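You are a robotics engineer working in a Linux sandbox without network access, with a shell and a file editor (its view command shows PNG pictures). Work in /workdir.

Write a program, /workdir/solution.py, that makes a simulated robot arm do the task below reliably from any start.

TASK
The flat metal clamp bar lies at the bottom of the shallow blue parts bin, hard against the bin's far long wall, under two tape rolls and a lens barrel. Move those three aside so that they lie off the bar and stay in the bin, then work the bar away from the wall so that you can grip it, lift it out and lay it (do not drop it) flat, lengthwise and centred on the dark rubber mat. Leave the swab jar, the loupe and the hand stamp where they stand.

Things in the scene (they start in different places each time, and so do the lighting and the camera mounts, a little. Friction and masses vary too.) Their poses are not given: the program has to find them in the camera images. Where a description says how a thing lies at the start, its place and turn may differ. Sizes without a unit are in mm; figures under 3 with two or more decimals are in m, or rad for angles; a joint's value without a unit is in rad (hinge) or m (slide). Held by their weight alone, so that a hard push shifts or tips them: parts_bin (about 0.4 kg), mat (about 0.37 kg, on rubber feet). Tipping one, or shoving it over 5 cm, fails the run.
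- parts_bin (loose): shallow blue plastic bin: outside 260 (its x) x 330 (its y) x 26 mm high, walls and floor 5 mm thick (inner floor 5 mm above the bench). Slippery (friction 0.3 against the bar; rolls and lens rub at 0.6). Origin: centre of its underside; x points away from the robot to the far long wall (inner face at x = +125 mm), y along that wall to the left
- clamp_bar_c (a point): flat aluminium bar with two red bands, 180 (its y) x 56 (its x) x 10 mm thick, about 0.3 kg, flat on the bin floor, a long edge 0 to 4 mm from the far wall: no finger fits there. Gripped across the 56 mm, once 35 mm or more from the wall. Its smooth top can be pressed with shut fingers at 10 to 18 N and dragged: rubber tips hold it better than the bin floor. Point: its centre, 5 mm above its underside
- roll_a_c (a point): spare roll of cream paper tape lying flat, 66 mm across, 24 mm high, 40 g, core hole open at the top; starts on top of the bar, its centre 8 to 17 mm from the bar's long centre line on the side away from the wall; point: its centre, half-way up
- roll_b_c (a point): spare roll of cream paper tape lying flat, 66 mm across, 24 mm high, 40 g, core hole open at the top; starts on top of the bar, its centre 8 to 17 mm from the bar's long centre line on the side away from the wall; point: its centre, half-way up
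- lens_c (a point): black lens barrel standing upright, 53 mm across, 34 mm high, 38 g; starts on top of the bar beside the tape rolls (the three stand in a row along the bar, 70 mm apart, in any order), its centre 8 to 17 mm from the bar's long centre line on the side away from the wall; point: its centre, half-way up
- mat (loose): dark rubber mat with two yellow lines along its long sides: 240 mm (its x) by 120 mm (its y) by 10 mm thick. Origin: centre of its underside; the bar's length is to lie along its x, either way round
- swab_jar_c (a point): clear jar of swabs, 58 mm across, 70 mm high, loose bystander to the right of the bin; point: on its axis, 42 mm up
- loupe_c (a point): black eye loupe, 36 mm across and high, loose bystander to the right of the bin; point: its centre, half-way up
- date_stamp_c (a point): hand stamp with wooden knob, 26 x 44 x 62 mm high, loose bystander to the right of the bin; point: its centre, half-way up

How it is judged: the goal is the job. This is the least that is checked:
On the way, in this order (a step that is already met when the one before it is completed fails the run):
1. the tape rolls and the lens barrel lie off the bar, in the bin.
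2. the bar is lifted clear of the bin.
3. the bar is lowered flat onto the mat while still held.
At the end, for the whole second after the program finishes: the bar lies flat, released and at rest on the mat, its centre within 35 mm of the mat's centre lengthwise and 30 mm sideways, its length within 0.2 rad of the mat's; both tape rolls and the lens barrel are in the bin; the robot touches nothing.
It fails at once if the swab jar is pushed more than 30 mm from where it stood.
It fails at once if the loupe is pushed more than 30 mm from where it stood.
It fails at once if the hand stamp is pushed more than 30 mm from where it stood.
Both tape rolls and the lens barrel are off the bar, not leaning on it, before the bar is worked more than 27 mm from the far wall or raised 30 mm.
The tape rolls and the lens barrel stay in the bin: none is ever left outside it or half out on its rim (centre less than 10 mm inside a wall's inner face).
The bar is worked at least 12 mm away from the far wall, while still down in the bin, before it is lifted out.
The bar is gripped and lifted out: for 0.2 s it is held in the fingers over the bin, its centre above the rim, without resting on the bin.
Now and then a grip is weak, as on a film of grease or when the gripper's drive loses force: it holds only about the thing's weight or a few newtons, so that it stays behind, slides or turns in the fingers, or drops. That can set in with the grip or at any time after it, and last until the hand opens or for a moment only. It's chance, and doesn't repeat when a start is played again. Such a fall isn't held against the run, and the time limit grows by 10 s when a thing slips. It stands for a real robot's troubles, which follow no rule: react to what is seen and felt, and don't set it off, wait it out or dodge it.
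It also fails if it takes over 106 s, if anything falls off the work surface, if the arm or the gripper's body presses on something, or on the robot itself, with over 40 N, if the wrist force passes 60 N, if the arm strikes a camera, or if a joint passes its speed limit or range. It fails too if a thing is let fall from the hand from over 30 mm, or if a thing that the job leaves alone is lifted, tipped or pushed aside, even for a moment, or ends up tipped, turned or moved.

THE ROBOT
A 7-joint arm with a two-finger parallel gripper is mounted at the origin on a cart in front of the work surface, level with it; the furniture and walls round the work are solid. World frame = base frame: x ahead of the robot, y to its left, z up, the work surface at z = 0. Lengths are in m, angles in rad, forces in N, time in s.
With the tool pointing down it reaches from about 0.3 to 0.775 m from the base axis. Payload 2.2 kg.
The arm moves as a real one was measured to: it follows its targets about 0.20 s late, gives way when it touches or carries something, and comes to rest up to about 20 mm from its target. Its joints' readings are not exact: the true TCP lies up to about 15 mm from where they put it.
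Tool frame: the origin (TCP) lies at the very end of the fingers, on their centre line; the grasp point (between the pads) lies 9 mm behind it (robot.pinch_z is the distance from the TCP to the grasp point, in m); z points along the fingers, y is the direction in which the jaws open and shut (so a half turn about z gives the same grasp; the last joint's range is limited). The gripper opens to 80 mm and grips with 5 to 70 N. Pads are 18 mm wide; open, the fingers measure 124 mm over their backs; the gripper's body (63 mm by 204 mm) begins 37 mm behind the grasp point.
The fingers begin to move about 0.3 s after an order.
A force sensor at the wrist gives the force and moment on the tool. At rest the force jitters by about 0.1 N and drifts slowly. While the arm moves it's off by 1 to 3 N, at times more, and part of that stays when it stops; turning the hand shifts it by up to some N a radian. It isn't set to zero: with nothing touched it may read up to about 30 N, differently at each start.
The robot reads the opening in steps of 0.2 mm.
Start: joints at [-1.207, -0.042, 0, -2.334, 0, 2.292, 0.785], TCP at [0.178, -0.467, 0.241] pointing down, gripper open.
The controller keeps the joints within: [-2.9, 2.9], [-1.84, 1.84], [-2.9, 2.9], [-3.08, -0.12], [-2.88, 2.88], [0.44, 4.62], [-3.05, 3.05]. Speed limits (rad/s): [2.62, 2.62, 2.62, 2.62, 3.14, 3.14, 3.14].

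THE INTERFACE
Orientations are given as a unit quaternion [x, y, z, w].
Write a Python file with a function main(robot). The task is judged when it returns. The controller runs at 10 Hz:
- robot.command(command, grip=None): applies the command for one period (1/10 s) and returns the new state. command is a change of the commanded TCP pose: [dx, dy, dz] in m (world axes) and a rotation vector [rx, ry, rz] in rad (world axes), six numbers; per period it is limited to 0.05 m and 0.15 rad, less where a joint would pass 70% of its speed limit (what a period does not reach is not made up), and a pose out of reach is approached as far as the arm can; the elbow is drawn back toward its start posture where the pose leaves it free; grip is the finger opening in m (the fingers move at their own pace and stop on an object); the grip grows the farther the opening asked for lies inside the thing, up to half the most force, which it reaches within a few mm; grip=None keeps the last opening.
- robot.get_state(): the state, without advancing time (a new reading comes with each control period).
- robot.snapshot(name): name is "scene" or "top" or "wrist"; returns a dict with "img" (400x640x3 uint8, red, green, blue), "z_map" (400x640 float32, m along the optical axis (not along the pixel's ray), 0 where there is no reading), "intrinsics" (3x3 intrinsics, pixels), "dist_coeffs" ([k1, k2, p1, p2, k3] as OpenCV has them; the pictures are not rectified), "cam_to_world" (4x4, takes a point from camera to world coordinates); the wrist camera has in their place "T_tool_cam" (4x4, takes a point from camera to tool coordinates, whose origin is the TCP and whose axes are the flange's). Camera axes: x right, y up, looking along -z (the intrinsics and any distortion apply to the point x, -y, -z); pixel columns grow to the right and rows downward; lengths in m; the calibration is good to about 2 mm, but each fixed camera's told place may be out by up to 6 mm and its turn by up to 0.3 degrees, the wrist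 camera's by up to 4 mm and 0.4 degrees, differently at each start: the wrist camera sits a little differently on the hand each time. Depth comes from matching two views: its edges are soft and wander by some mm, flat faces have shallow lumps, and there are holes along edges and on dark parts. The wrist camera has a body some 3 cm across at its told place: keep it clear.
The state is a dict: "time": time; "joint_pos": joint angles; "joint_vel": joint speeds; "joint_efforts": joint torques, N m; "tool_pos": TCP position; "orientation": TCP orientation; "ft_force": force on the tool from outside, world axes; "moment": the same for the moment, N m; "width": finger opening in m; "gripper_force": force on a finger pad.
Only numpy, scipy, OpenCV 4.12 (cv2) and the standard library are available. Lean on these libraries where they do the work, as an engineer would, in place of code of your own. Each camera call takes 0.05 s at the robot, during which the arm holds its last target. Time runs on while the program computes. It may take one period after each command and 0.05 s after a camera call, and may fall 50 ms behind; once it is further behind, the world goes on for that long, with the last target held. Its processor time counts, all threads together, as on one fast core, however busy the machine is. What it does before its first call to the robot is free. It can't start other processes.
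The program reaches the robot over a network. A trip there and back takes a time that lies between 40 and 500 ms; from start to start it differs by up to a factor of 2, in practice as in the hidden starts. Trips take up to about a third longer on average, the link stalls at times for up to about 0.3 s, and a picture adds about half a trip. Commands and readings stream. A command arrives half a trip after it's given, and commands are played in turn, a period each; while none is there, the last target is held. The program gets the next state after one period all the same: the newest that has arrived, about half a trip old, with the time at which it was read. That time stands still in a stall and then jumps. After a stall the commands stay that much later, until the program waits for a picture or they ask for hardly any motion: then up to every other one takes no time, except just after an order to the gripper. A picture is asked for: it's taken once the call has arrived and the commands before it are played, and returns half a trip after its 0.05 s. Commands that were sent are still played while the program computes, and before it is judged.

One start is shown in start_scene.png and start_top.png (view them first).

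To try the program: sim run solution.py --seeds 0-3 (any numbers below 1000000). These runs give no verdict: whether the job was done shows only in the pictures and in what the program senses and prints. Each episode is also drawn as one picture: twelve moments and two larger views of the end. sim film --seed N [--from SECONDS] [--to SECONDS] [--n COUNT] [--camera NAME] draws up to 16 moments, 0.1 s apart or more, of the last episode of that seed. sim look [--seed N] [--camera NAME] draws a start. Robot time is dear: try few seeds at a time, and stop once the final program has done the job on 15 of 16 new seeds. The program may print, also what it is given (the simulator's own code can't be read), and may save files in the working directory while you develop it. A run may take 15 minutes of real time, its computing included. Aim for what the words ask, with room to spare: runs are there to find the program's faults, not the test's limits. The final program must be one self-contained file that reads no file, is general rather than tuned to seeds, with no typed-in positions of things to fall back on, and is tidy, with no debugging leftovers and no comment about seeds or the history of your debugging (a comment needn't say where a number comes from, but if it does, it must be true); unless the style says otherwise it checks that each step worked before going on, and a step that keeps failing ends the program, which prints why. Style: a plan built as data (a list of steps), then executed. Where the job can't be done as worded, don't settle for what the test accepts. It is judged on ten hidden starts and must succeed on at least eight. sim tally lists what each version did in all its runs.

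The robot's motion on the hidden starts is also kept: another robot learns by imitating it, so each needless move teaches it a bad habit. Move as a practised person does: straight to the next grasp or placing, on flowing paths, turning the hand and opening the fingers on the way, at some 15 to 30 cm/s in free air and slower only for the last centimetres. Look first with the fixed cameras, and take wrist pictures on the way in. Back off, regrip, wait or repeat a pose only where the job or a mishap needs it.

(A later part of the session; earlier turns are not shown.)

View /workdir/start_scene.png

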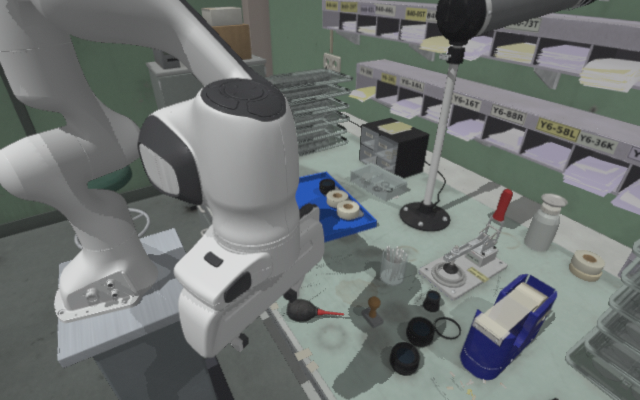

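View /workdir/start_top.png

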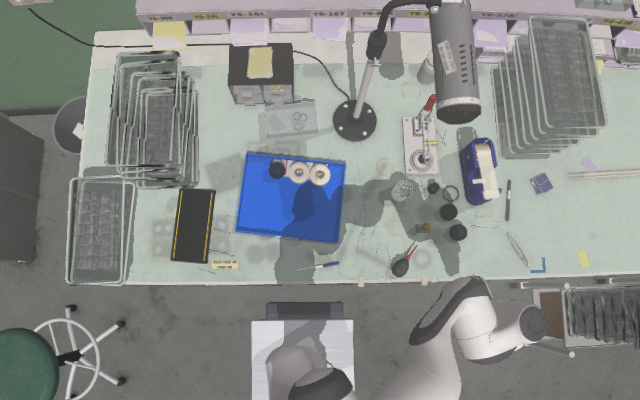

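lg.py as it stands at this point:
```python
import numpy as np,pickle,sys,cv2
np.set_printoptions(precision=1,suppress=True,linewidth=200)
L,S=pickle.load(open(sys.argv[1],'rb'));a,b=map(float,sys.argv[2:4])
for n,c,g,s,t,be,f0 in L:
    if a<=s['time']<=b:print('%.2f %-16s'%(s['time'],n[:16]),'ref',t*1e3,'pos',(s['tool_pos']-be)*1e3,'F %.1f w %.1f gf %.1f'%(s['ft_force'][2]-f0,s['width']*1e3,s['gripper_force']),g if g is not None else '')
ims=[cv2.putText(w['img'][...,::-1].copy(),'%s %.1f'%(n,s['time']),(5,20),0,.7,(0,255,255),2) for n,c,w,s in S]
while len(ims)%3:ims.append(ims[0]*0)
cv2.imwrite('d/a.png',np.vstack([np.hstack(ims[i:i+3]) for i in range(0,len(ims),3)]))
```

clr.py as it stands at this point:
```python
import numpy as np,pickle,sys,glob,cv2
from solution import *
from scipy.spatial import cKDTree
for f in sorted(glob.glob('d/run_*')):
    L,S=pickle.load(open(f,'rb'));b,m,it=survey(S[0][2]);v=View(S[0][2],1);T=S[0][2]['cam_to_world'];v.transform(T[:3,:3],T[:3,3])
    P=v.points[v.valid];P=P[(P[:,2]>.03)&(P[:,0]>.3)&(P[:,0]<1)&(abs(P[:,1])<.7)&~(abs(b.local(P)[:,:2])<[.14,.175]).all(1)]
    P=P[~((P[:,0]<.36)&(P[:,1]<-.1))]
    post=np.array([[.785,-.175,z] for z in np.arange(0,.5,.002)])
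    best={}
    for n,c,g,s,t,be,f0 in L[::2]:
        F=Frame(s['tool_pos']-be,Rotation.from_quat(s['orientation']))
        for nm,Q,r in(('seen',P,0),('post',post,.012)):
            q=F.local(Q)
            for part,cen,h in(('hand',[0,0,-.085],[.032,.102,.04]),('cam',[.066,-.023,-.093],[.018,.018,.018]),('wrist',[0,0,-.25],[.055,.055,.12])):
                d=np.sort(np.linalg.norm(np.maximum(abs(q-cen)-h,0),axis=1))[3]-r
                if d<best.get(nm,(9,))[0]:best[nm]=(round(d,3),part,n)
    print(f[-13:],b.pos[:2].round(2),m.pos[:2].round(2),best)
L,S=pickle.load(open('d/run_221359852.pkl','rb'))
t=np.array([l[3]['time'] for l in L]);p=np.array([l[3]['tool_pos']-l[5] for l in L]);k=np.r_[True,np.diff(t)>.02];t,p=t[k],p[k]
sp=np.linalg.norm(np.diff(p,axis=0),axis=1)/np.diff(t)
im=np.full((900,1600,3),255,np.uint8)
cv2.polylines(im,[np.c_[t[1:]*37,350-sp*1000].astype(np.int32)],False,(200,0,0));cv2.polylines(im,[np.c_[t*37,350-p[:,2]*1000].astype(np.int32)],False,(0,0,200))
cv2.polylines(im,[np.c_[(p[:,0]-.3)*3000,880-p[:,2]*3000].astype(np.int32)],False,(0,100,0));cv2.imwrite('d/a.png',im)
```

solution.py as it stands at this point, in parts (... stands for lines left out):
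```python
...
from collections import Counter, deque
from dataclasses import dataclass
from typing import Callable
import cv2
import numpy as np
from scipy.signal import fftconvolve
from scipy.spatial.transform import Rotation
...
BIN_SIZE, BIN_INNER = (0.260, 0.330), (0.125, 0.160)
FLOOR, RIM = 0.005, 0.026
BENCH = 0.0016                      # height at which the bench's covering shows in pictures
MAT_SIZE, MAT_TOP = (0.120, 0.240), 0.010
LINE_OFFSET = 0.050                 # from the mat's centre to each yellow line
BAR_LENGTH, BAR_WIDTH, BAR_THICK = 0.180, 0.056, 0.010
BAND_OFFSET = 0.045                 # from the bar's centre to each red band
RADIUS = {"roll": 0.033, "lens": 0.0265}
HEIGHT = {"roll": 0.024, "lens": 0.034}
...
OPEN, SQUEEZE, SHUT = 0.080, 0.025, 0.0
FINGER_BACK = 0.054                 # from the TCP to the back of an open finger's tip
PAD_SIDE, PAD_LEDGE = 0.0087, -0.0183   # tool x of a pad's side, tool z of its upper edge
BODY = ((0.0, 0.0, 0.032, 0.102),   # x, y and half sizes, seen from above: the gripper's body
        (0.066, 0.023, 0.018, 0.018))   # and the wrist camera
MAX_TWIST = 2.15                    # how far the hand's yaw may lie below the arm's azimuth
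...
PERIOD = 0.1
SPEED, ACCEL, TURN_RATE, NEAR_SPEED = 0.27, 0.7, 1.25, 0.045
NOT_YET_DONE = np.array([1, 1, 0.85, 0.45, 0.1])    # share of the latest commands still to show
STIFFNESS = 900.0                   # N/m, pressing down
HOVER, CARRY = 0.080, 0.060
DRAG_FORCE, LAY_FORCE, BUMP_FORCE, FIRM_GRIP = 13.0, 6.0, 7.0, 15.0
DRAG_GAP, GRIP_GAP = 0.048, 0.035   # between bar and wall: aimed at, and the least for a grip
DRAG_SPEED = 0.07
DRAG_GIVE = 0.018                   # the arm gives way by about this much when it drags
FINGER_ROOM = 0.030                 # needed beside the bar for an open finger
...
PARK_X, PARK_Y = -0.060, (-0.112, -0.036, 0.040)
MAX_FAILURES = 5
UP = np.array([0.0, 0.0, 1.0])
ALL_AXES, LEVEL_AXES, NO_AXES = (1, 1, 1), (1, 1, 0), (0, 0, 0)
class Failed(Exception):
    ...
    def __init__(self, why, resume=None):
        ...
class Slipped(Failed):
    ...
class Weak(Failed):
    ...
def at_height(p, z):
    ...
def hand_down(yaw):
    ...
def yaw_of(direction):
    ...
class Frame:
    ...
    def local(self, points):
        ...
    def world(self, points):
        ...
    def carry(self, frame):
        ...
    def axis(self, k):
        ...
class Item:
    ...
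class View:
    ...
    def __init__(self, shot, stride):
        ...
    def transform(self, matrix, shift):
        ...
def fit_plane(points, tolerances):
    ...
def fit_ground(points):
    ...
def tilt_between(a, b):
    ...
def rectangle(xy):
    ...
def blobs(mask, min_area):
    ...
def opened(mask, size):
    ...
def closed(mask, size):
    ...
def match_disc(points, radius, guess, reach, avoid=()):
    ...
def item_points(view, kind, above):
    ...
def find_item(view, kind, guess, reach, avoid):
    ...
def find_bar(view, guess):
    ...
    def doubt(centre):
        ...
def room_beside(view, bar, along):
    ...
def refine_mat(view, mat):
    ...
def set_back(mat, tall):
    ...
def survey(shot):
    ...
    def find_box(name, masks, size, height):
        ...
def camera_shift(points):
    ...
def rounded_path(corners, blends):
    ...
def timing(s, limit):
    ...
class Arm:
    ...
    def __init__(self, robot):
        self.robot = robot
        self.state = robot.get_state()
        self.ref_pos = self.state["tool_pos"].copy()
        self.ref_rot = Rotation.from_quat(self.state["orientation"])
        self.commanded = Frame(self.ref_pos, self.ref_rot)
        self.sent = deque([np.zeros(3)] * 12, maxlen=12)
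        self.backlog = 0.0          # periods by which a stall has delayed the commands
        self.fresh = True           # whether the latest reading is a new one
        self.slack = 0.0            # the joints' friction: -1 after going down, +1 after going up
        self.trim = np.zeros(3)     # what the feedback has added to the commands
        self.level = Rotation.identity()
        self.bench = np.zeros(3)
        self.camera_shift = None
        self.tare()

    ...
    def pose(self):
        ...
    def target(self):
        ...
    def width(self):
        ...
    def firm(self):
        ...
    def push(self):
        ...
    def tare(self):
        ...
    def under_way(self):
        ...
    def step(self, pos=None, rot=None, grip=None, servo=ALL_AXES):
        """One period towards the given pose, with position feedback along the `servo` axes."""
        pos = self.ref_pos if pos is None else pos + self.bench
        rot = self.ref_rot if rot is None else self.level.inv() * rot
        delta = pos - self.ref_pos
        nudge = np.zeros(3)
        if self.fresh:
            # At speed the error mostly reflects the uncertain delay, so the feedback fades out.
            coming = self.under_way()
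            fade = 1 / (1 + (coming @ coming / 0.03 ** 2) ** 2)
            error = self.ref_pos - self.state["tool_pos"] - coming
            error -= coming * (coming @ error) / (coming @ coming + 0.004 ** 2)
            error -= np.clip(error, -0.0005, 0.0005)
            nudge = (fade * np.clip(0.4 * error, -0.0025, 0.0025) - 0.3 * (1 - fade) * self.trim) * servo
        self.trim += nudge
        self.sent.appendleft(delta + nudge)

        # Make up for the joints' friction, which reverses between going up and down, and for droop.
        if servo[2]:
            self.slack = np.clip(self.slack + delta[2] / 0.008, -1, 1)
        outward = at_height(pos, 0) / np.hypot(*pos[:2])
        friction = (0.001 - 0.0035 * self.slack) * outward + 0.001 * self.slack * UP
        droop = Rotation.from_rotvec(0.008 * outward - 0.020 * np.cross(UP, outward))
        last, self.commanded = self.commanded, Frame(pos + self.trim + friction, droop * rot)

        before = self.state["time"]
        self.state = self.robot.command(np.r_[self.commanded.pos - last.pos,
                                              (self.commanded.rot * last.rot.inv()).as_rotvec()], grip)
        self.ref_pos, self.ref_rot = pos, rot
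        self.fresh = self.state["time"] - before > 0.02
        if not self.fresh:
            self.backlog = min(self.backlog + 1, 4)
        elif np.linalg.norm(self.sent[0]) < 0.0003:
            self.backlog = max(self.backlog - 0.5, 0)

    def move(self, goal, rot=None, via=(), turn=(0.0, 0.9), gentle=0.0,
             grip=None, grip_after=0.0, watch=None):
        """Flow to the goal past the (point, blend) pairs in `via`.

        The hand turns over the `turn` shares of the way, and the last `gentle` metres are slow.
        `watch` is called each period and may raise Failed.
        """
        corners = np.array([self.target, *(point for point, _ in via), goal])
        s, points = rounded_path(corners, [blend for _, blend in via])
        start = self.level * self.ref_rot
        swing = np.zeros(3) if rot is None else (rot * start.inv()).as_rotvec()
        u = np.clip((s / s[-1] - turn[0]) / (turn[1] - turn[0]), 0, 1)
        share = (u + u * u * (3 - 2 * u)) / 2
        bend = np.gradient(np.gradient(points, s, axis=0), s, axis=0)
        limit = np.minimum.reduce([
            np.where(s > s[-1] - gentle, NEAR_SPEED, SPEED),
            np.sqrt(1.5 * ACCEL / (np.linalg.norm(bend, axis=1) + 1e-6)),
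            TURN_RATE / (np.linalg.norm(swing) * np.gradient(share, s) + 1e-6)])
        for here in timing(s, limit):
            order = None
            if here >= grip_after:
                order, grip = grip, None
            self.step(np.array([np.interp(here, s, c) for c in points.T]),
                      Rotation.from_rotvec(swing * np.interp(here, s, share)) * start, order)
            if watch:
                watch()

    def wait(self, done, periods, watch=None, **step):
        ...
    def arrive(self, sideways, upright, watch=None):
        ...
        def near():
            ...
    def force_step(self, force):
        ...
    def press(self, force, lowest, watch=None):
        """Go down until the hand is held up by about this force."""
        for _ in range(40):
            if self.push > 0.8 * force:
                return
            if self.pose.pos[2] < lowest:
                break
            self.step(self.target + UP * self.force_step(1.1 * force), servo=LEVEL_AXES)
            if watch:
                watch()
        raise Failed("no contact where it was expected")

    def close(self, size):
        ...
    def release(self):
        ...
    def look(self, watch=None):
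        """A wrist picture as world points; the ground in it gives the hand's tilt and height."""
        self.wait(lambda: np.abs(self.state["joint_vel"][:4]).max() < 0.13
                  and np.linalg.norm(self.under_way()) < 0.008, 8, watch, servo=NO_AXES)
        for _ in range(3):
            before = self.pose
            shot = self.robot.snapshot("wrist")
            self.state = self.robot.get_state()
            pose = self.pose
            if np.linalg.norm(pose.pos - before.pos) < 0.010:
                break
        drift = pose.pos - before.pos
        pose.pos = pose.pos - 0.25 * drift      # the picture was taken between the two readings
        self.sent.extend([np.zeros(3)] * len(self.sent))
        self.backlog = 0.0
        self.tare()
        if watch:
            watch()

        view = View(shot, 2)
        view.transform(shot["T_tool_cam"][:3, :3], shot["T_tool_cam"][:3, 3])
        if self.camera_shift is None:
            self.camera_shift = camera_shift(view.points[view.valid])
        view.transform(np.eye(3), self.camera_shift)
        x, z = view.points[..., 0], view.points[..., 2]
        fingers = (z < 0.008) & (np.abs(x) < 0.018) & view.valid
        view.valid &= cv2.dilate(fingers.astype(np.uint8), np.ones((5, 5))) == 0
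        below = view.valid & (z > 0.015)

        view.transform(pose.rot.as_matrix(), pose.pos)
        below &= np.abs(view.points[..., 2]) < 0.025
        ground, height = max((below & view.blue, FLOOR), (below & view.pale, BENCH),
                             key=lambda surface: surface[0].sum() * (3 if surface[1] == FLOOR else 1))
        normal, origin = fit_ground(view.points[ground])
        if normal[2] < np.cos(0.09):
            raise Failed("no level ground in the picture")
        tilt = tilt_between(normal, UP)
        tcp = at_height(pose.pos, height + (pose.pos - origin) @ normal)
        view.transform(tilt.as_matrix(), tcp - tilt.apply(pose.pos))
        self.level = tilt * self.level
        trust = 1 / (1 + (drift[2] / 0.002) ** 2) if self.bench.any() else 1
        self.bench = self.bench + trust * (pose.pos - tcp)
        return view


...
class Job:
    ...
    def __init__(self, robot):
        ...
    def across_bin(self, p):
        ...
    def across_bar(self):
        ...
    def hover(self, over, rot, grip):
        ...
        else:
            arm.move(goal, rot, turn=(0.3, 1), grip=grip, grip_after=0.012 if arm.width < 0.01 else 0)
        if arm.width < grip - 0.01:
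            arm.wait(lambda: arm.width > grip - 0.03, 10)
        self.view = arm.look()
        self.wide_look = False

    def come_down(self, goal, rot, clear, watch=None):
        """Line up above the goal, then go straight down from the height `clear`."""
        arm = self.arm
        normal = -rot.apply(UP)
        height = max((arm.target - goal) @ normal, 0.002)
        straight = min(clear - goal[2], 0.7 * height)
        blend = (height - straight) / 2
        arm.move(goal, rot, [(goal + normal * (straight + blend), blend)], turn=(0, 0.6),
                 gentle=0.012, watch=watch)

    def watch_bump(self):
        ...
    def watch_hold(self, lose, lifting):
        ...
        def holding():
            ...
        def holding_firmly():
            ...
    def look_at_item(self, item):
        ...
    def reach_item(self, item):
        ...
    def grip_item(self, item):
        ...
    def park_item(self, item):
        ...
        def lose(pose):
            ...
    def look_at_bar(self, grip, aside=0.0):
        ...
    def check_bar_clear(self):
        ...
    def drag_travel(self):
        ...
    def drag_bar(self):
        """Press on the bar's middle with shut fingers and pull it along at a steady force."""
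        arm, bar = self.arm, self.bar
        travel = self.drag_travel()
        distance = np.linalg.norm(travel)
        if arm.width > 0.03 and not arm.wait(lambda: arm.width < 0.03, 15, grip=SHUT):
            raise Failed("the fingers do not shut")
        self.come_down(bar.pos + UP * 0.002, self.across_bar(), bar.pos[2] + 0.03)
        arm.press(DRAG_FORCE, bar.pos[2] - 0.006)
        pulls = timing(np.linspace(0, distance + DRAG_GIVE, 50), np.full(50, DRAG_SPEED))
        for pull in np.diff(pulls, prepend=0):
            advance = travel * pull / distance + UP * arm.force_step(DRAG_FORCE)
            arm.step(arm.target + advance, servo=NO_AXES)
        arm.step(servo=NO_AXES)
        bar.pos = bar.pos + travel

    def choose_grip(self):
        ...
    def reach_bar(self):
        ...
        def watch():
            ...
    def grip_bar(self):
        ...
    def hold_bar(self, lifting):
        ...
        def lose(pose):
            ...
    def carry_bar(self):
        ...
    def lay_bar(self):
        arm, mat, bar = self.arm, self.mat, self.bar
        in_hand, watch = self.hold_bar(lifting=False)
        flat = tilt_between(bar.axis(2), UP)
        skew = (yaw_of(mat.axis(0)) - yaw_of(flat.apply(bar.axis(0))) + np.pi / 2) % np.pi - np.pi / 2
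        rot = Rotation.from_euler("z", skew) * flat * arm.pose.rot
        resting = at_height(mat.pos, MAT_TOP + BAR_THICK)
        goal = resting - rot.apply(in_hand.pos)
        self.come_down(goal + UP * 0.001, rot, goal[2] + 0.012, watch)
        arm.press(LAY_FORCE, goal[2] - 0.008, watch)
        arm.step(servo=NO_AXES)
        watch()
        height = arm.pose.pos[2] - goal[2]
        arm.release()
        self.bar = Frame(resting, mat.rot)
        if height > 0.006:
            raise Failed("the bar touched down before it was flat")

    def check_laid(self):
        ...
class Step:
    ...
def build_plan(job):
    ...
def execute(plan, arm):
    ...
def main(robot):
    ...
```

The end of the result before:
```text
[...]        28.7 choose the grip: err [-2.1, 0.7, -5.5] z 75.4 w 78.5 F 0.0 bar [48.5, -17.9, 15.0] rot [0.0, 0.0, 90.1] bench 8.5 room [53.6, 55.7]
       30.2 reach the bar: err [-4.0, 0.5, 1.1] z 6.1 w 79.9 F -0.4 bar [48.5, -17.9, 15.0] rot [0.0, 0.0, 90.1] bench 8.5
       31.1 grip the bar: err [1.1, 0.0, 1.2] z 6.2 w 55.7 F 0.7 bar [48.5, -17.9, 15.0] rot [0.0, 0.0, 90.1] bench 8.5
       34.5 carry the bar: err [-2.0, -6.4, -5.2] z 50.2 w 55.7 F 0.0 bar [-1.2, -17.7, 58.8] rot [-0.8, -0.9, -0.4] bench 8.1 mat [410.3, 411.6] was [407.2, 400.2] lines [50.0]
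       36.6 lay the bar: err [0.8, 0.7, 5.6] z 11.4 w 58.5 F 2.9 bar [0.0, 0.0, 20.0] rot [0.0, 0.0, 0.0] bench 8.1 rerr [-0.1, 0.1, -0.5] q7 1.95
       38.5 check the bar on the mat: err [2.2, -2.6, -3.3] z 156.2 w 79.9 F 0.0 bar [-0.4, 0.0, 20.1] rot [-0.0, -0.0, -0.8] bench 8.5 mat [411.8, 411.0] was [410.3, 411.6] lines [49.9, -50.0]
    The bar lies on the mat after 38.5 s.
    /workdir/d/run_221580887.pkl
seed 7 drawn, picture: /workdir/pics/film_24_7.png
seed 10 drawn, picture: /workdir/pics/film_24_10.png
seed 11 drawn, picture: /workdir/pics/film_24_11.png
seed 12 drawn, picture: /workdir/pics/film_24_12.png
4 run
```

```bash
cd /workdir; python lg.py d/run_221587425.pkl 10.7 12.9 | sed 's/  */ /g'; python lg.py d/run_221570984.pkl 32.2 33.4 | sed 's/  */ /g'; sed -i 's/b,m,it=survey(S\[0\]\[2\]);v/b,m,it,_=survey(S[0][2]);v/; s/d\/run_\*/d\/run_2215*/' clr.py; python clr.py
```

```text
10.87 reach item 2 ref [ 636.7 -112.3 80.1] pos [ 630.5 -113.6 79.7] F 0.1 w 79.9 gf 0.0 
10.96 reach item 2 ref [ 637. -112.5 76.6] pos [ 630.5 -113.6 79.7] F -0.1 w 79.9 gf 0.0 
11.06 reach item 2 ref [ 637.5 -113. 66.2] pos [ 630.7 -113.7 79.6] F -0.0 w 79.9 gf 0.0 
11.12 reach item 2 ref [ 637.7 -113.3 51.2] pos [ 631.5 -113.8 79. ] F 0.6 w 79.9 gf 0.0 
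11.12 reach item 2 ref [ 637.7 -113.3 42.1] pos [ 631.5 -113.8 79. ] F 0.6 w 79.9 gf 0.0 
11.36 reach item 2 ref [ 637.7 -113.3 37.5] pos [ 634.6 -114. 62.8] F -0.1 w 79.9 gf 0.0 
11.46 reach item 2 ref [ 637.7 -113.3 33. ] pos [ 634.8 -113.9 53.7] F -0.8 w 79.9 gf 0.0 
11.57 reach item 2 ref [ 637.7 -113.3 30. ] pos [ 635.7 -114.1 48.8] F 0.1 w 79.9 gf 0.0 
11.65 reach item 2 ref [ 637.7 -113.3 30. ] pos [ 636.3 -114.2 46. ] F 0.2 w 79.9 gf 0.0 
11.74 reach item 2 ref [ 637.7 -113.3 30. ] pos [ 636.5 -114. 42.3] F 0.1 w 79.9 gf 0.0 
11.87 reach item 2 ref [ 637.7 -113.3 30. ] pos [ 636.2 -113.8 36.4] F 0.3 w 79.9 gf 0.0 
11.96 reach item 2 ref [ 637.7 -113.3 30. ] pos [ 636. -113.6 32.4] F -0.4 w 79.9 gf 0.0 
12.06 grip item 2 ref [ 637.7 -113.3 30. ] pos [ 636. -113.6 29.7] F -0.4 w 79.9 gf 0.0 0.025
12.17 grip item 2 ref [ 637.7 -113.3 30. ] pos [ 636.7 -113.6 28.9] F 0.2 w 79.9 gf 0.0 
12.27 grip item 2 ref [ 637.7 -113.3 30. ] pos [ 637.3 -113.7 28.7] F 0.2 w 79.9 gf 0.0 
12.34 grip item 2 ref [ 637.7 -113.3 30. ] pos [ 637.6 -113.8 28.3] F 0.1 w 79.9 gf 0.0 
12.45 grip item 2 ref [ 637.7 -113.3 30. ] pos [ 637.6 -113.8 27.4] F 0.3 w 79.9 gf 0.0 
12.56 grip item 2 ref [ 637.7 -113.3 30. ] pos [ 637.7 -113.8 26.6] F 0.1 w 79.9 gf 0.0 
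12.66 grip item 2 ref [ 637.7 -113.3 30. ] pos [ 637.9 -113.8 26.4] F 0.0 w 79.2 gf 0.0 
12.76 grip item 2 ref [ 637.7 -113.3 30. ] pos [ 638. -113.9 26.5] F 0.3 w 71.5 gf 0.0 
12.85 grip item 2 ref [ 637.7 -113.3 30. ] pos [ 638.1 -114. 26.5] F 0.2 w 64.8 gf 35.0 
32.28 lay the bar ref [491.6 270.9 22.9] pos [487.3 265.4 42.6] F 0.3 w 55.7 gf 34.9 
32.39 lay the bar ref [491.6 270.9 18.6] pos [487.6 267.6 33.2] F 0.7 w 55.7 gf 34.9 
32.48 lay the bar ref [491.7 270.9 14.3] pos [487.5 268.3 25.3] F 0.2 w 55.7 gf 34.9 
32.58 lay the bar ref [491.7 270.9 11.5] pos [487.5 268.3 17.4] F -0.7 w 55.7 gf 34.9 
32.68 lay the bar ref [491.7 270.9 13.5] pos [488.1 268.2 11.6] F 4.9 w 55.7 gf 34.9 
32.77 lay the bar ref [491.7 270.9 13.5] pos [489.1 268.6 11.5] F 0.4 w 55.7 gf 35.0 
32.88 lay the bar ref [491.7 270.9 13.5] pos [491. 269.6 12. ] F 0.2 w 55.7 gf 34.9 0.08
32.98 lay the bar ref [491.7 270.9 13.5] pos [492.1 270.3 12. ] F 0.1 w 55.7 gf 34.9 
33.08 lay the bar ref [491.7 270.9 13.5] pos [492.6 270.7 11.7] F 0.1 w 55.7 gf 34.9 
33.17 lay the bar ref [491.7 270.9 13.5] pos [492.6 270.7 11.5] F 0.2 w 55.7 gf 34.9 
33.29 lay the bar ref [491.7 270.9 13.5] pos [493.7 271.4 12.1] F 3.9 w 61.7 gf 0.0 
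33.38 check the bar on ref [491.7 270.9 13.5] pos [495.4 272.3 13.2] F 3.7 w 70.4 gf 0.0 0.08
221570984.pkl [ 0.56 -0.03] [0.5  0.27] {'seen': (np.float64(0.007), 'hand', 'check the bar on the mat'), 'post': (np.float64(0.045), 'hand', 'park item 1')}
221578475.pkl [0.51 0.03] [0.45 0.38] {'seen': (np.float64(0.009), 'cam', 'check the bar on the mat'), 'post': (np.float64(0.122), 'hand', 'park item 1')}
221580887.pkl [ 0.54 -0.02] [0.4  0.41] {'seen': (np.float64(0.025), 'hand', 'drag the bar'), 'post': (np.float64(0.055), 'hand', 'park item 1')}
221587425.pkl [ 0.55 -0.06] [0.4  0.37] {'seen': (np.float64(0.036), 'hand', 'grip item 3'), 'post': (np.float64(0.029), 'hand', 'drag the bar')}
```

```bash
cd /workdir; python - <<'E'
exec(open('ed.py').read())
rep("            error -= coming * (coming @ error) / (coming @ coming + 0.004 ** 2)\n","""            ahead = coming + 0.25 * self.velocity
            error -= ahead * (ahead @ error) / (ahead @ ahead + 0.004 ** 2)
""")
rep("        self.fresh = True  ","        self.velocity = np.zeros(3)\n        self.fresh = True  ")
rep('        before = self.state["time"]\n','        before = self.state\n')
between('        self.fresh = self.state["time"] - before',"    def move(self",'''        elapsed = self.state["time"] - before["time"]
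        self.fresh = elapsed > 0.02
        if not self.fresh:
            self.backlog = min(self.backlog + 2, 4)
            return
        self.velocity = (self.state["tool_pos"] - before["tool_pos"]) / elapsed
        if np.linalg.norm(self.sent[0]) < 0.0003:
            self.backlog = max(self.backlog - 0.3, 0)

''')
rep("        self.backlog = 0.0\n        self.tare()","        self.backlog, self.velocity = 0.0, np.zeros(3)\n        self.tare()")
between('        """Go down until the hand is held','        raise Failed("no contact','''        """Go down until the hand is held up steadily by about this force."""
        readings = 0
        for _ in range(45):
            readings = readings + self.fresh if self.push > 0.8 * force else 0
            if readings == 2:
                return
            if self.pose.pos[2] < lowest:
                break
            self.step(self.target + UP * min(self.force_step(1.1 * force), 0), servo=LEVEL_AXES)
            if watch:
                watch()
''')
rep("        arm.step(servo=NO_AXES)\n        watch()\n","")
rep("def come_down(self, goal, rot, clear, watch=None):","def come_down(self, goal, rot, clear, watch=None, gentle=0.012):")
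rep("gentle=0.012, watch=watch)","gentle=gentle, watch=watch)")
rep("goal + UP * 0.001, rot, goal[2] + 0.012, watch)","goal + UP * 0.001, rot, goal[2] + 0.012, watch, gentle=0.02)")
save()
E
cat solution.py dbg.py > dev.py; sim run dev.py --seeds 13-14 | grep -v "reach item\|is clear: err"; sed -n '1,/^class Job/p' solution.py; awk 'length>110' solution.py; python -m pyflakes solution.py
```

```text
seed 13: ran (39.93 s, 0.28 s of it while the program computed)
  peaks (forces smoothed over 0.04 s; joint_speed as a share of its limit): {'wrist_N': 16.61, 'joint_speed': 0.35}
  printed:
        4.1 look at item 1: err [-0.6, -3.2, -3.6] z 97.7 w 79.9 F 0.0 roll [83.7, -59.3, 39.2] bench 8.7
        6.1 grip item 1: err [1.1, -0.0, 0.7] z 30.7 w 64.8 F 0.4 
        8.3 park item 1: err [1.1, -0.1, 2.0] z 20.5 w 73.9 F 0.3 
       10.6 look at item 2: err [-6.0, -2.4, -0.7] z 88.1 w 79.9 F 0.0 lens [81.0, 9.2, 48.3] bench 8.9
       12.7 grip item 2: err [1.7, -0.2, 0.2] z 33.5 w 49.9 F 0.1 
       15.1 park item 2: err [1.8, 1.1, 0.1] z 22.3 w 57.6 F -0.6 
       17.5 look at item 3: err [-5.5, -4.7, -0.6] z 79.4 w 79.9 F 0.0 roll [78.2, 81.3, 39.2] bench 8.9
       19.6 grip item 3: err [1.4, 0.5, 0.9] z 30.9 w 64.3 F -0.2 
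       21.8 park item 3: err [1.2, 1.4, 2.2] z 20.9 w 69.0 F 0.1 
       24.1 look at the bar: err [-5.9, -2.4, -0.5] z 79.7 w 0.5 F 0.0 bar [94.7, 11.5, 14.9] rot [0.1, 0.1, 90.8] bench 8.8 room [3.9, inf]
       27.6 drag the bar: err [46.6, 0.1, 18.2] z 13.9 w 0.5 F 13.8 bar [49.0, 11.5, 14.9] rot [0.1, 0.1, 90.8] bench 8.8
       29.2 choose the grip: err [-2.8, -0.0, -7.6] z 72.4 w 79.7 F 0.0 bar [51.0, 13.4, 15.0] rot [-0.0, 0.1, -88.5] bench 8.7 room [51.7, 47.8]
       30.4 reach the bar: err [-3.8, -1.7, 1.8] z 6.8 w 79.9 F -0.3 bar [51.0, 13.4, 15.0] rot [-0.0, 0.1, -88.5] bench 8.7
       31.2 grip the bar: err [2.4, -1.3, 1.2] z 6.2 w 55.7 F 0.8 bar [51.0, 13.4, 15.0] rot [-0.0, 0.1, -88.5] bench 8.7
       34.4 carry the bar: err [-3.2, -7.5, -6.4] z 49.2 w 55.7 F 0.0 bar [-6.1, -12.2, 58.5] rot [-0.7, 0.2, -0.1] bench 8.2 mat [427.2, 355.0] was [429.5, 346.2] lines [50.0]
       36.5 lay the bar: err [1.6, 0.7, 5.4] z 11.2 w 61.0 F 3.4 bar [0.0, 0.0, 20.0] rot [0.0, 0.0, 0.0] bench 8.2 rerr [0.0, 0.1, -0.5] q7 1.37
       38.5 check the bar on the mat: err [1.6, -2.6, -3.0] z 156.8 w 79.9 F 0.0 bar [-2.8, -1.8, 20.1] rot [-0.0, 0.0, -0.9] bench 8.3 mat [432.0, 355.7] was [427.2, 355.0] lines [50.0, -50.0]
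    The bar lies on the mat after 38.5 s.
    /workdir/d/run_221720678.pkl
seed 14: ran (39.88 s, 0.17 s of it while the program computed)
  peaks (forces smoothed over 0.04 s; joint_speed as a share of its limit): {'wrist_N': 16.75, 'joint_speed': 0.33}
  printed:
        4.0 look at item 1: err [-2.3, -2.7, -2.6] z 108.9 w 79.9 F 0.0 lens [82.7, -83.6, 48.0] bench 7.5
        6.1 grip item 1: err [1.8, -1.0, 0.5] z 33.5 w 50.1 F 0.3 
        8.4 park item 1: err [1.4, -0.2, 2.9] z 25.4 w 53.6 F 0.2 
       10.6 look at item 2: err [-5.8, -1.7, -0.3] z 79.1 w 79.9 F 0.0 roll [82.0, -13.7, 39.1] bench 8.1
       12.4 grip item 2: err [1.8, -0.7, 0.4] z 30.4 w 63.4 F -0.2 
       14.7 park item 2: err [1.8, 0.8, 3.3] z 21.6 w 66.9 F -0.7 
       17.1 look at item 3: err [-5.6, -3.8, -0.4] z 79.8 w 79.9 F 0.0 roll [90.2, 56.2, 39.1] bench 7.9
       19.1 grip item 3: err [1.5, -0.6, 0.6] z 30.6 w 63.6 F -0.6 
       21.4 park item 3: err [1.6, 1.0, 2.3] z 20.7 w 68.3 F 1.3 
       23.6 look at the bar: err [-5.6, -1.4, -0.5] z 79.0 w 0.5 F 0.0 bar [97.8, -12.7, 14.8] rot [-0.1, 0.1, -89.8] bench 8.4 room [inf, 3.2]
       26.9 drag the bar: err [51.5, 5.8, 18.4] z 13.7 w 0.5 F 12.9 bar [49.0, -12.7, 14.8] rot [-0.1, 0.1, -89.8] bench 8.4
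       28.5 choose the grip: err [-2.7, 0.6, -7.0] z 73.2 w 79.7 F 0.0 bar [56.2, -9.8, 15.0] rot [-0.0, 0.0, -90.3] bench 8.1 room [55.2, 44.7]
       30.1 reach the bar: err [-3.3, -3.2, 1.0] z 6.0 w 79.9 F -0.1 bar [56.2, -9.8, 15.0] rot [-0.0, 0.0, -90.3] bench 8.1
       31.1 grip the bar: err [2.2, -1.5, 2.3] z 7.2 w 55.5 F 1.7 bar [56.2, -9.8, 15.0] rot [-0.0, 0.0, -90.3] bench 8.1
       34.2 carry the bar: err [-3.6, -6.9, -7.3] z 48.1 w 55.5 F 0.0 bar [-4.1, -17.0, 55.7] rot [-0.8, -0.4, 0.6] bench 7.7 mat [417.9, 344.7] was [417.6, 332.2] lines [50.0]
       36.7 lay the bar: err [1.0, -0.4, 3.9] z 12.7 w 60.3 F 4.0 bar [0.0, 0.0, 20.0] rot [0.0, 0.0, 0.0] bench 7.7 rerr [-0.0, 0.1, -0.5] q7 1.61
       38.5 check the bar on the mat: err [2.1, -3.1, -3.0] z 156.8 w 79.9 F 0.0 bar [-6.9, -1.6, 20.0] rot [0.0, -0.0, -0.8] bench 7.9 mat [425.6, 343.0] was [417.9, 344.7] lines [50.0, -49.9]
    The bar lies on the mat after 38.5 s.
    /workdir/d/run_221723999.pkl
seed 13 drawn, picture: /workdir/pics/film_26_13.png
seed 14 drawn, picture: /workdir/pics/film_26_14.png
2 run
"""Clear the clamp bar in the parts bin, drag it off the wall and lay it on the mat.

The top camera gives the layout, from which the plan (a list of steps) is built.
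A wrist picture on the way in to each grasp gives the exact place and levels the hand.
Positions are in the robot's frame, with z measured from the bench as last seen.
"""
from collections import Counter, deque
from dataclasses import dataclass
from typing import Callable

import cv2
import numpy as np
from scipy.signal import fftconvolve
from scipy.spatial.transform import Rotation

# The things (m)
BIN_SIZE, BIN_INNER = (0.260, 0.330), (0.125, 0.160)
FLOOR, RIM = 0.005, 0.026
BENCH = 0.0016                      # height at which the bench's covering shows in pictures
MAT_SIZE, MAT_TOP = (0.120, 0.240), 0.010
LINE_OFFSET = 0.050                 # from the mat's centre to each yellow line
BAR_LENGTH, BAR_WIDTH, BAR_THICK = 0.180, 0.056, 0.010
BAND_OFFSET = 0.045                 # from the bar's centre to each red band
RADIUS = {"roll": 0.033, "lens": 0.0265}
HEIGHT = {"roll": 0.024, "lens": 0.034}

# The hand (m)
OPEN, SQUEEZE, SHUT = 0.080, 0.025, 0.0
FINGER_BACK = 0.054                 # from the TCP to the back of an open finger's tip
PAD_SIDE, PAD_LEDGE = 0.0087, -0.0183   # tool x of a pad's side, tool z of its upper edge
BODY = ((0.0, 0.0, 0.032, 0.102),   # x, y and half sizes, seen from above: the gripper's body
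        (0.066, 0.023, 0.018, 0.018))   # and the wrist camera
MAX_TWIST = 2.15                    # how far the hand's yaw may lie below the arm's azimuth

# The motion
PERIOD = 0.1
SPEED, ACCEL, TURN_RATE, NEAR_SPEED = 0.27, 0.7, 1.25, 0.045
NOT_YET_DONE = np.array([1, 1, 0.85, 0.45, 0.1])    # share of the latest commands still to show
STIFFNESS = 900.0                   # N/m, pressing down
HOVER, CARRY = 0.080, 0.060
DRAG_FORCE, LAY_FORCE, BUMP_FORCE, FIRM_GRIP = 13.0, 6.0, 7.0, 15.0
DRAG_GAP, GRIP_GAP = 0.048, 0.035   # between bar and wall: aimed at, and the least for a grip
DRAG_SPEED = 0.07
DRAG_GIVE = 0.018                   # the arm gives way by about this much when it drags
FINGER_ROOM = 0.030                 # needed beside the bar for an open finger
# The parking places in the bin's frame: near the robot, and clear of the bar's way to the mat
PARK_X, PARK_Y = -0.060, (-0.112, -0.036, 0.040)
MAX_FAILURES = 5
UP = np.array([0.0, 0.0, 1.0])
ALL_AXES, LEVEL_AXES, NO_AXES = (1, 1, 1), (1, 1, 0), (0, 0, 0)


class Failed(Exception):
    """A step did not work; `resume` names where to go on, if not the step's usual place."""

    def __init__(self, why, resume=None):
        super().__init__(why)
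        self.resume = resume


class Slipped(Failed):
    """The thing is no longer in the fingers."""


class Weak(Failed):
    """The grip felt weak and was let go, with the thing still between the fingers."""


def at_height(p, z):
    return np.array([p[0], p[1], z])


def hand_down(yaw):
    return Rotation.from_euler("z", yaw) * Rotation.from_euler("x", np.pi)


def yaw_of(direction):
    return np.arctan2(direction[1], direction[0])


@dataclass
class Frame:
    """An origin and a turn."""
    pos: np.ndarray
    rot: Rotation

    def local(self, points):
        return (points - self.pos) @ self.rot.as_matrix()

    def world(self, points):
        return np.asarray(points) @ self.rot.as_matrix().T + self.pos

    def carry(self, frame):
        return Frame(self.world(frame.pos), self.rot * frame.rot)

    def axis(self, k):
        return self.rot.as_matrix()[:, k]


@dataclass
class Item:
    kind: str
    top: np.ndarray                 # centre of its upper face
    park: np.ndarray = None         # where it is to go, in the bin's frame
    parked: bool = False


# ---------------------------------------------------------------- seeing

class View:
    """A picture as a grid of points in the camera's frame, with colour classes."""

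    def __init__(self, shot, stride):
        depth = cv2.medianBlur(shot["z_map"], 3)[::stride, ::stride]
        rows, cols = np.indices(depth.shape, np.float32) * stride
        pixels = np.dstack([cols, rows]).reshape(-1, 1, 2)
        flat = cv2.undistortPoints(pixels, shot["intrinsics"], shot["dist_coeffs"])
        self.rays = np.dstack([flat.reshape(*depth.shape, 2) * [1, -1], -np.ones(depth.shape)])
        self.points = self.rays * depth[..., None]
        self.eye = np.zeros(3)
        jump = cv2.morphologyEx(depth, cv2.MORPH_GRADIENT, np.ones((3, 3)))
        self.valid = (depth > 0) & (jump < 0.05 * depth)
        rgb = np.ascontiguousarray(shot["img"][::stride, ::stride])
        hue, sat, val = cv2.split(cv2.cvtColor(rgb, cv2.COLOR_RGB2HSV))
        self.blue = (hue > 98) & (hue < 122) & (sat > 105) & (val > 45)
        self.red = ((hue < 7) | (hue > 172)) & (sat > 110) & (val > 35)
        self.yellow = (hue > 18) & (hue < 36) & (sat > 120) & (val > 60)
        self.dark = (val < 72) & ~self.red
        self.pale = ~(self.blue | self.dark | self.yellow)

    def transform(self, matrix, shift):
        self.points = self.points @ matrix.T + shift
        self.eye = matrix @ self.eye + shift


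def fit_plane(points, tolerances):
    """Normal and a point of the plane through most of the points."""
    near = points
    for tolerance in tolerances:
        if len(near) < 30:
            raise Failed("too few points for a plane")
        centre = near.mean(0)
        normal = np.linalg.eigh(np.cov(near.T))[1][:, 0]
        near = points[np.abs((points - centre) @ normal) < tolerance]
    return normal * np.sign(normal[2]), centre


def fit_ground(points):
    """The most common level among the points, as a plane."""
    counts, edges = np.histogram(points[:, 2], np.arange(-0.03, 0.035, 0.005))
    level = edges[counts.argmax()] + 0.0025
    near = points[np.abs(points[:, 2] - level) < 0.009]
    return fit_plane(near[::5], (0.004, 0.003, 0.002, 0.002, 0.002))


def tilt_between(a, b):
    return Rotation.align_vectors([b], [a])[0]


def rectangle(xy):
    """Centre, (short, long) sides and yaw of the long side of the points' bounding box."""
    centre, size, angle = cv2.minAreaRect(xy.astype(np.float32))
    yaw = np.radians(angle) + (np.pi / 2 if size[1] > size[0] else 0)
    return np.array(centre), np.sort(size), (yaw + np.pi / 2) % np.pi - np.pi / 2


def blobs(mask, min_area):
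    count, labels, stats, _ = cv2.connectedComponentsWithStats(mask.astype(np.uint8))
    return [labels == k for k in range(1, count) if stats[k, cv2.CC_STAT_AREA] >= min_area]


def opened(mask, size):
    return cv2.morphologyEx(mask.astype(np.uint8), cv2.MORPH_OPEN, np.ones((size, size))) > 0


def closed(mask, size):
    return cv2.morphologyEx(mask.astype(np.uint8), cv2.MORPH_CLOSE, np.ones((size, size))) > 0


def match_disc(points, radius, guess, reach, avoid=()):
    """Centre of the disc within `reach` of the guess that the points fill best."""
    cell = 0.001
    half = int((reach + radius) / cell) + 6
    index = np.round((points[:, :2] - guess[:2]) / cell).astype(int) + half
    index = index[((index >= 0) & (index <= 2 * half)).all(1)]
    filled = np.zeros((2 * half + 1,) * 2, np.float32)
    filled[tuple(index.T)] = 1
    k = int(radius / cell) + 4
    r = np.hypot(*np.mgrid[-k:k + 1, -k:k + 1]) * cell
    score = fftconvolve(filled, np.where(r <= radius, 1.0, -1.0 * (r <= radius + 0.004)), "same")
    centres = np.dstack(np.mgrid[-half:half + 1, -half:half + 1]) * cell + guess[:2]
    score[np.linalg.norm(centres - guess[:2], axis=2) > reach] = 0
    for other in avoid:
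        score[np.linalg.norm(centres - other[:2], axis=2) < 0.036] = 0
    if score.max() < 60:
        raise Failed("it is not to be seen")
    return centres[score >= 0.99 * score.max()].mean(0)


def item_points(view, kind, above):
    colour = view.pale if kind == "roll" else view.dark
    return view.points[view.valid & colour & (view.points[..., 2] > above)]


def find_item(view, kind, guess, reach, avoid):
    """Centre of the upper face of the roll or lens near the guess."""
    radius = RADIUS[kind]
    points = item_points(view, kind, FLOOR + HEIGHT[kind] - 0.006)
    centre = match_disc(points, radius, guess, reach, avoid)
    r = np.linalg.norm(points[:, :2] - centre, axis=1)
    ring = points[(r > 0.6 * radius) & (r < radius)]
    normal, origin = fit_plane(ring, (0.004, 0.003, 0.002))
    origin = origin + normal * np.percentile((ring - origin) @ normal, 85)    # the lens is dished
    face = points[np.abs((points - origin) @ normal + 0.002) < 0.005]
    centre = match_disc(face, radius, centre, 0.006)
    return at_height(centre, origin[2] - (centre - origin[:2]) @ normal[:2] / normal[2])


def find_bar(view, guess):
    """The bar's frame: origin at the centre of its upper face, x along it, z out of it."""
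    near = np.linalg.norm(view.points[..., :2] - guess[:2], axis=2) < 0.18
    bands = blobs(view.red & view.valid & near, 15)
    if not bands:
        raise Failed("the bar is not to be seen")
    band = max(bands, key=np.sum)
    metal = view.valid & closed(view.pale, 5)
    around = cv2.dilate(band.astype(np.uint8), np.ones((21, 21))) > 0
    level = np.median(view.points[band][:, 2])
    around &= metal & (np.abs(view.points[..., 2] - level) < 0.007)
    normal, origin = fit_plane(view.points[around], (0.003, 0.002, 0.0015))
    for _ in range(3):
        in_plane = opened(metal & (np.abs((view.points - origin) @ normal) < 0.0025), 3)
        face = max(blobs(in_plane, 100), key=lambda blob: (blob & band).sum(), default=None)
        if face is None:
            raise Failed("the bar's face is not to be seen")
        normal, origin = fit_plane(view.points[face][::3], (0.002, 0.0015))
    plane = Frame(origin, tilt_between(UP, normal))
    middle, (width, length), yaw = rectangle(plane.local(view.points[face])[:, :2])
    if abs(np.cos(rectangle(plane.local(view.points[band])[:, :2])[2] - yaw)) > 0.7:
        width, length, yaw = length, width, yaw + np.pi / 2     # the band runs across the bar
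    if abs(width - BAR_WIDTH) > 0.012:
        raise Failed(f"what was taken for the bar is {width * 1000:.0f} mm wide")
    bar = Frame(plane.world([*middle, 0]), plane.rot * Rotation.from_euler("z", yaw))

    # The centre lies to one side of the band or the other. Against a side speak the face seen
    # beyond where the bar would end, and the ground seen through where it would be.
    points, eye = bar.local(view.points), bar.local(view.eye)
    beneath = points[view.valid & (points[..., 2] < -0.006)]
    through = eye + (beneath - eye) * eye[2] / (eye[2] - beneath[:, 2:])
< truncated lines 297-326 >
...sum())
    line = points[on_top & view.yellow & (side * y > 0)]
    if len(line) < 60 or np.ptp(line[:, 0]) < 0.05:
        return mat
    slope, offset = np.polyfit(line[:, 0], line[:, 1], 1)
    end = np.percentile(x[on_top & view.dark], 0.2) if (on_top & view.dark).any() else -np.inf
    beyond = close & view.pale & (z < 0.005) & (x < end) & (np.abs(y) < 0.03)
    along = end + MAT_SIZE[1] / 2 if beyond.sum() > 100 else 0.0
    return Frame(mat.world([along, offset - side * LINE_OFFSET, 0]),
                 mat.rot * Rotation.from_euler("z", np.arctan(slope)))


def set_back(mat, tall):
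    """How far behind the mat's centre the hand must stay to keep clear of the tall points."""
    xy = mat.local(tall)[:, :2]
    for back in (0.0, 0.005, 0.010, 0.015):
        gaps = np.min([np.linalg.norm(np.maximum(np.abs(xy - [x - back, y]) - half, 0), axis=1)
                       for x, y, *half in BODY], axis=0)
        if (gaps < 0.018).sum() < 6:
            return back
    return 0.020


def survey(shot):
    """The bin, the mat, the three items and the points of tall things, from the top camera."""
    view = View(shot, 1)
    turn, eye = shot["cam_to_world"][:3, :3], shot["cam_to_world"][:3, 3]
    view.transform(turn, eye)

    def find_box(name, masks, size, height):
        boxes = []
        for mask in masks:
            rays = view.rays[mask] @ turn.T
            xy = (eye + rays * (height - eye[2]) / rays[:, 2:])[:, :2]
            centre, sides, yaw = rectangle(xy)
            boxes.append((np.abs(sides - size).max(), centre, yaw))
        misfit, centre, yaw = min(boxes, key=lambda box: box[0], default=(np.inf, None, None))
        if misfit > 0.03:
            raise Failed(f"the {name} is not to be seen")
        return at_height(centre, 0), yaw

    centre, yaw = find_box("bin", blobs(view.blue, 2000), BIN_SIZE, RIM)
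    bin_ = Frame(centre, Rotation.from_euler("z", yaw % np.pi - np.pi / 2))
    low = np.abs(view.points[..., 2]) < 0.035
    rubber = closed((view.dark | view.yellow) & low, 3)
    lined = [blob for blob in blobs(opened(rubber, 9), 1200) if (blob & view.yellow).sum() > 15]
    centre, yaw = find_box("mat", lined, MAT_SIZE, MAT_TOP)
    mat = Frame(centre, Rotation.from_euler("z", yaw))
    tall = view.points[view.valid & (view.points[..., 2] > 0.05)]

    inside = (np.abs(bin_.local(view.points)[..., :2]) < BIN_INNER).all(2)
    view.valid &= inside
    floor = np.median(view.points[view.valid & view.blue][:, 2])
    items = []
    for kind in ("lens", "roll", "roll"):
        points = item_points(view, kind, floor + 0.022)
        xy = match_disc(points, RADIUS[kind], bin_.pos, 0.18, [item.top for item in items])
        items.append(Item(kind, at_height(xy, FLOOR + BAR_THICK + HEIGHT[kind])))
    items.sort(key=lambda item: bin_.local(item.top)[1])
    return bin_, mat, items, tall


def camera_shift(points):
    """The wrist camera's mounting error, from the open fingers' pads seen in the tool's frame."""
    x, y, z = points.T
    pads = (z > -0.026) & (z < 0) & (np.abs(x) < 0.016)
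    outer = np.abs(y) > 0.043
    side = np.median(x[pads & outer & (z > -0.014) & (np.abs(y) < 0.049)])
    ledge = np.median(z[pads & (x < side - 0.003) & (z < -0.014) & (np.abs(y) < 0.045)])
    upper = pads & (np.abs(z - ledge) < 0.004)
    middle = (np.percentile(y[upper & (y > 0)], 3) + np.percentile(y[upper & (y < 0)], 97)) / 2
    return np.array([PAD_SIDE - side, -middle, PAD_LEDGE - ledge])


# ---------------------------------------------------------------- moving

def rounded_path(corners, blends):
    """Points 1 mm apart along the polyline, its corners rounded over the given lengths."""
    pieces = [corners[:1]]
    t = np.linspace(0, 1, 60)[:, None]
    for k, blend in enumerate(blends, 1):
        corner = corners[k]
        ends = []
        for other, share in ((pieces[-1][-1], 1), (corners[k + 1], 1 if k == len(blends) else 0.6)):
            length = max(np.linalg.norm(other - corner), 1e-9)
            ends.append(corner + (other - corner) * min(blend / length, share))
        pieces.append((1 - t) ** 2 * ends[0] + 2 * t * (1 - t) * corner + t ** 2 * ends[1])
    points = np.vstack(pieces + [corners[-1:]])
    along = np.r_[0, np.cumsum(np.linalg.norm(np.diff(points, axis=0), axis=1) + 1e-9)]
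    s = np.linspace(0, along[-1], max(int(along[-1] / 0.001), 8))
    return s, np.column_stack([np.interp(s, along, c) for c in points.T])


def timing(s, limit):
    """Path distance after each period, from rest to rest within the speed limits."""
    squared = np.r_[0, limit[1:-1] ** 2, 0]
    gain = 2 * ACCEL * s
    rising = np.minimum.accumulate(squared - gain) + gain
    falling = np.minimum.accumulate((squared + gain)[::-1])[::-1] - gain
    speed = np.sqrt(np.maximum(np.minimum(rising, falling), 0))
    t = np.r_[0, np.cumsum(2 * np.diff(s) / (speed[1:] + speed[:-1]))]
    return np.interp(np.linspace(0, t[-1], int(np.ceil(t[-1] / PERIOD)) + 1)[1:], t, s)


class Arm:
    """Follows paths, trimming its commands by the readings, and looks with the wrist camera."""

    def __init__(self, robot):
        self.robot = robot
        self.state = robot.get_state()
        self.ref_pos = self.state["tool_pos"].copy()
        self.ref_rot = Rotation.from_quat(self.state["orientation"])
        self.commanded = Frame(self.ref_pos, self.ref_rot)
        self.sent = deque([np.zeros(3)] * 12, maxlen=12)
        self.backlog = 0.0          # periods by which a stall has delayed the commands
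        self.velocity = np.zeros(3)
        self.fresh = True           # whether the latest reading is a new one
        self.slack = 0.0            # the joints' friction: -1 after going down, +1 after going up
        self.trim = np.zeros(3)     # what the feedback has added to the commands
        self.level = Rotation.identity()
        self.bench = np.zeros(3)
        self.camera_shift = None
        self.tare()

    @property
    def pose(self):
        return Frame(self.state["tool_pos"] - self.bench,
                     self.level * Rotation.from_quat(self.state["orientation"]))

    @property
    def target(self):
        return self.ref_pos - self.bench

    @property
    def width(self):
        return self.state["width"]

    @property
    def firm(self):
        return self.state["gripper_force"] > FIRM_GRIP

    @property
    def push(self):
        """Upward force on the hand since the last tare."""
        return self.state["ft_force"][2] - self.force_zero

    def tare(self):
        self.force_zero = self.state["ft_force"][2]

    def under_way(self):
        """Motion that has been commanded and does not yet show in the readings."""
        shares = np.r_[np.ones(int(round(self.backlog))), NOT_YET_DONE]
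        return shares @ np.array(self.sent)[:len(shares)]

    def step(self, pos=None, rot=None, grip=None, servo=ALL_AXES):
        """One period towards the given pose, with position feedback along the `servo` axes."""
        pos = self.ref_pos if pos is None else pos + self.bench
        rot = self.ref_rot if rot is None else self.level.inv() * rot
        delta = pos - self.ref_pos
        nudge = np.zeros(3)
        if self.fresh:
            # At speed the error mostly reflects the uncertain delay, so the feedback fades out.
            coming = self.under_way()
            fade = 1 / (1 + (coming @ coming / 0.03 ** 2) ** 2)
            error = self.ref_pos - self.state["tool_pos"] - coming
            ahead = coming + 0.25 * self.velocity
            error -= ahead * (ahead @ error) / (ahead @ ahead + 0.004 ** 2)
            error -= np.clip(error, -0.0005, 0.0005)
            nudge = (fade * np.clip(0.4 * error, -0.0025, 0.0025) - 0.3 * (1 - fade) * self.trim) * servo
        self.trim += nudge
        self.sent.appendleft(delta + nudge)

        # Make up for the joints' friction, which reverses between going up and down, and for droop.
        if servo[2]:
            self.slack = np.clip(self.slack + delta[2] / 0.008, -1, 1)
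        outward = at_height(pos, 0) / np.hypot(*pos[:2])
        friction = (0.001 - 0.0035 * self.slack) * outward + 0.001 * self.slack * UP
        droop = Rotation.from_rotvec(0.008 * outward - 0.020 * np.cross(UP, outward))
        last, self.commanded = self.commanded, Frame(pos + self.trim + friction, droop * rot)

        before = self.state
        self.state = self.robot.command(np.r_[self.commanded.pos - last.pos,
                                              (self.commanded.rot * last.rot.inv()).as_rotvec()], grip)
        self.ref_pos, self.ref_rot = pos, rot
        elapsed = self.state["time"] - before["time"]
        self.fresh = elapsed > 0.02
        if not self.fresh:
            self.backlog = min(self.backlog + 2, 4)
            return
        self.velocity = (self.state["tool_pos"] - before["tool_pos"]) / elapsed
        if np.linalg.norm(self.sent[0]) < 0.0003:
            self.backlog = max(self.backlog - 0.3, 0)

    def move(self, goal, rot=None, via=(), turn=(0.0, 0.9), gentle=0.0,
             grip=None, grip_after=0.0, watch=None):
        """Flow to the goal past the (point, blend) pairs in `via`.

        The hand turns over the `turn` shares of the way, and the last `gentle` metres are slow.
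        `watch` is called each period and may raise Failed.
        """
        corners = np.array([self.target, *(point for point, _ in via), goal])
        s, points = rounded_path(corners, [blend for _, blend in via])
        start = self.level * self.ref_rot
        swing = np.zeros(3) if rot is None else (rot * start.inv()).as_rotvec()
        u = np.clip((s / s[-1] - turn[0]) / (turn[1] - turn[0]), 0, 1)
        share = (u + u * u * (3 - 2 * u)) / 2
        bend = np.gradient(np.gradient(points, s, axis=0), s, axis=0)
        limit = np.minimum.reduce([
            np.where(s > s[-1] - gentle, NEAR_SPEED, SPEED),
            np.sqrt(1.5 * ACCEL / (np.linalg.norm(bend, axis=1) + 1e-6)),
            TURN_RATE / (np.linalg.norm(swing) * np.gradient(share, s) + 1e-6)])
        for here in timing(s, limit):
            order = None
            if here >= grip_after:
                order, grip = grip, None
            self.step(np.array([np.interp(here, s, c) for c in points.T]),
                      Rotation.from_rotvec(swing * np.interp(here, s, share)) * start, order)
            if watch:
                watch()

    def wait(self, done, periods, watch=None, **step):
        for _ in range(periods):
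            if done():
                return True
            self.step(**step)
            if watch:
                watch()
        return done()

    def arrive(self, sideways, upright, watch=None):
        """Wait until the hand is this near its target and about to come to rest there."""
        def near():
            error = self.state["tool_pos"] - self.ref_pos
            return all(np.hypot(*e[:2]) < sideways and abs(e[2]) < upright + extra
                       for e, extra in ((error, 0.001), (error + self.under_way(), 0)))
        return self.wait(near, 15, watch)

    def force_step(self, force):
        """The change of height that brings the pressing force towards the given one."""
        if not self.fresh:
            return 0.0
        missing = (force - self.push) / STIFFNESS + self.under_way()[2]
        return -np.clip(0.45 * missing, -0.002, 0.003)

    def press(self, force, lowest, watch=None):
        """Go down until the hand is held up steadily by about this force."""
        readings = 0
        for _ in range(45):
            readings = readings + self.fresh if self.push > 0.8 * force else 0
            if readings == 2:
                return
            if self.pose.pos[2] < lowest:
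                break
            self.step(self.target + UP * min(self.force_step(1.1 * force), 0), servo=LEVEL_AXES)
            if watch:
                watch()
        raise Failed("no contact where it was expected")

    def close(self, size):
        """Close the fingers firmly on a thing of about this size."""
        self.step(grip=SQUEEZE)
        self.wait(lambda: self.firm and self.width < size + 0.005 or self.width < SQUEEZE + 0.004,
                  13, servo=NO_AXES)
        if not SQUEEZE + 0.004 < self.width < size + 0.005:
            raise Failed(f"the fingers closed to {self.width * 1000:.0f} mm")
        if not self.firm:
            self.release()
            raise Weak("the grip feels weak")

    def release(self):
        clear = min(self.width + 0.0015, OPEN - 0.003)
        self.step(grip=OPEN, servo=NO_AXES)
        if not self.wait(lambda: self.width > clear, 20, servo=NO_AXES):
            raise Failed("the fingers do not open")

    def look(self, watch=None):
        """A wrist picture as world points; the ground in it gives the hand's tilt and height."""
        self.wait(lambda: np.abs(self.state["joint_vel"][:4]).max() < 0.13
                  and np.linalg.norm(self.under_way()) < 0.008, 8, watch, servo=NO_AXES)
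        for _ in range(3):
            before = self.pose
            shot = self.robot.snapshot("wrist")
            self.state = self.robot.get_state()
            pose = self.pose
            if np.linalg.norm(pose.pos - before.pos) < 0.010:
                break
        drift = pose.pos - before.pos
        pose.pos = pose.pos - 0.25 * drift      # the picture was taken between the two readings
        self.sent.extend([np.zeros(3)] * len(self.sent))
        self.backlog, self.velocity = 0.0, np.zeros(3)
        self.tare()
        if watch:
            watch()

        view = View(shot, 2)
        view.transform(shot["T_tool_cam"][:3, :3], shot["T_tool_cam"][:3, 3])
        if self.camera_shift is None:
            self.camera_shift = camera_shift(view.points[view.valid])
        view.transform(np.eye(3), self.camera_shift)
        x, z = view.points[..., 0], view.points[..., 2]
        fingers = (z < 0.008) & (np.abs(x) < 0.018) & view.valid
        view.valid &= cv2.dilate(fingers.astype(np.uint8), np.ones((5, 5))) == 0
        below = view.valid & (z > 0.015)

        view.transform(pose.rot.as_matrix(), pose.pos)
        below &= np.abs(view.points[..., 2]) < 0.025
        ground, height = max((below & view.blue, FLOOR), (below & view.pale, BENCH),
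                             key=lambda surface: surface[0].sum() * (3 if surface[1] == FLOOR else 1))
        normal, origin = fit_ground(view.points[ground])
        if normal[2] < np.cos(0.09):
            raise Failed("no level ground in the picture")
        tilt = tilt_between(normal, UP)
        tcp = at_height(pose.pos, height + (pose.pos - origin) @ normal)
        view.transform(tilt.as_matrix(), tcp - tilt.apply(pose.pos))
        self.level = tilt * self.level
        trust = 1 / (1 + (drift[2] / 0.002) ** 2) if self.bench.any() else 1
        self.bench = self.bench + trust * (pose.pos - tcp)
        return view


# ---------------------------------------------------------------- the job

class Job:
```

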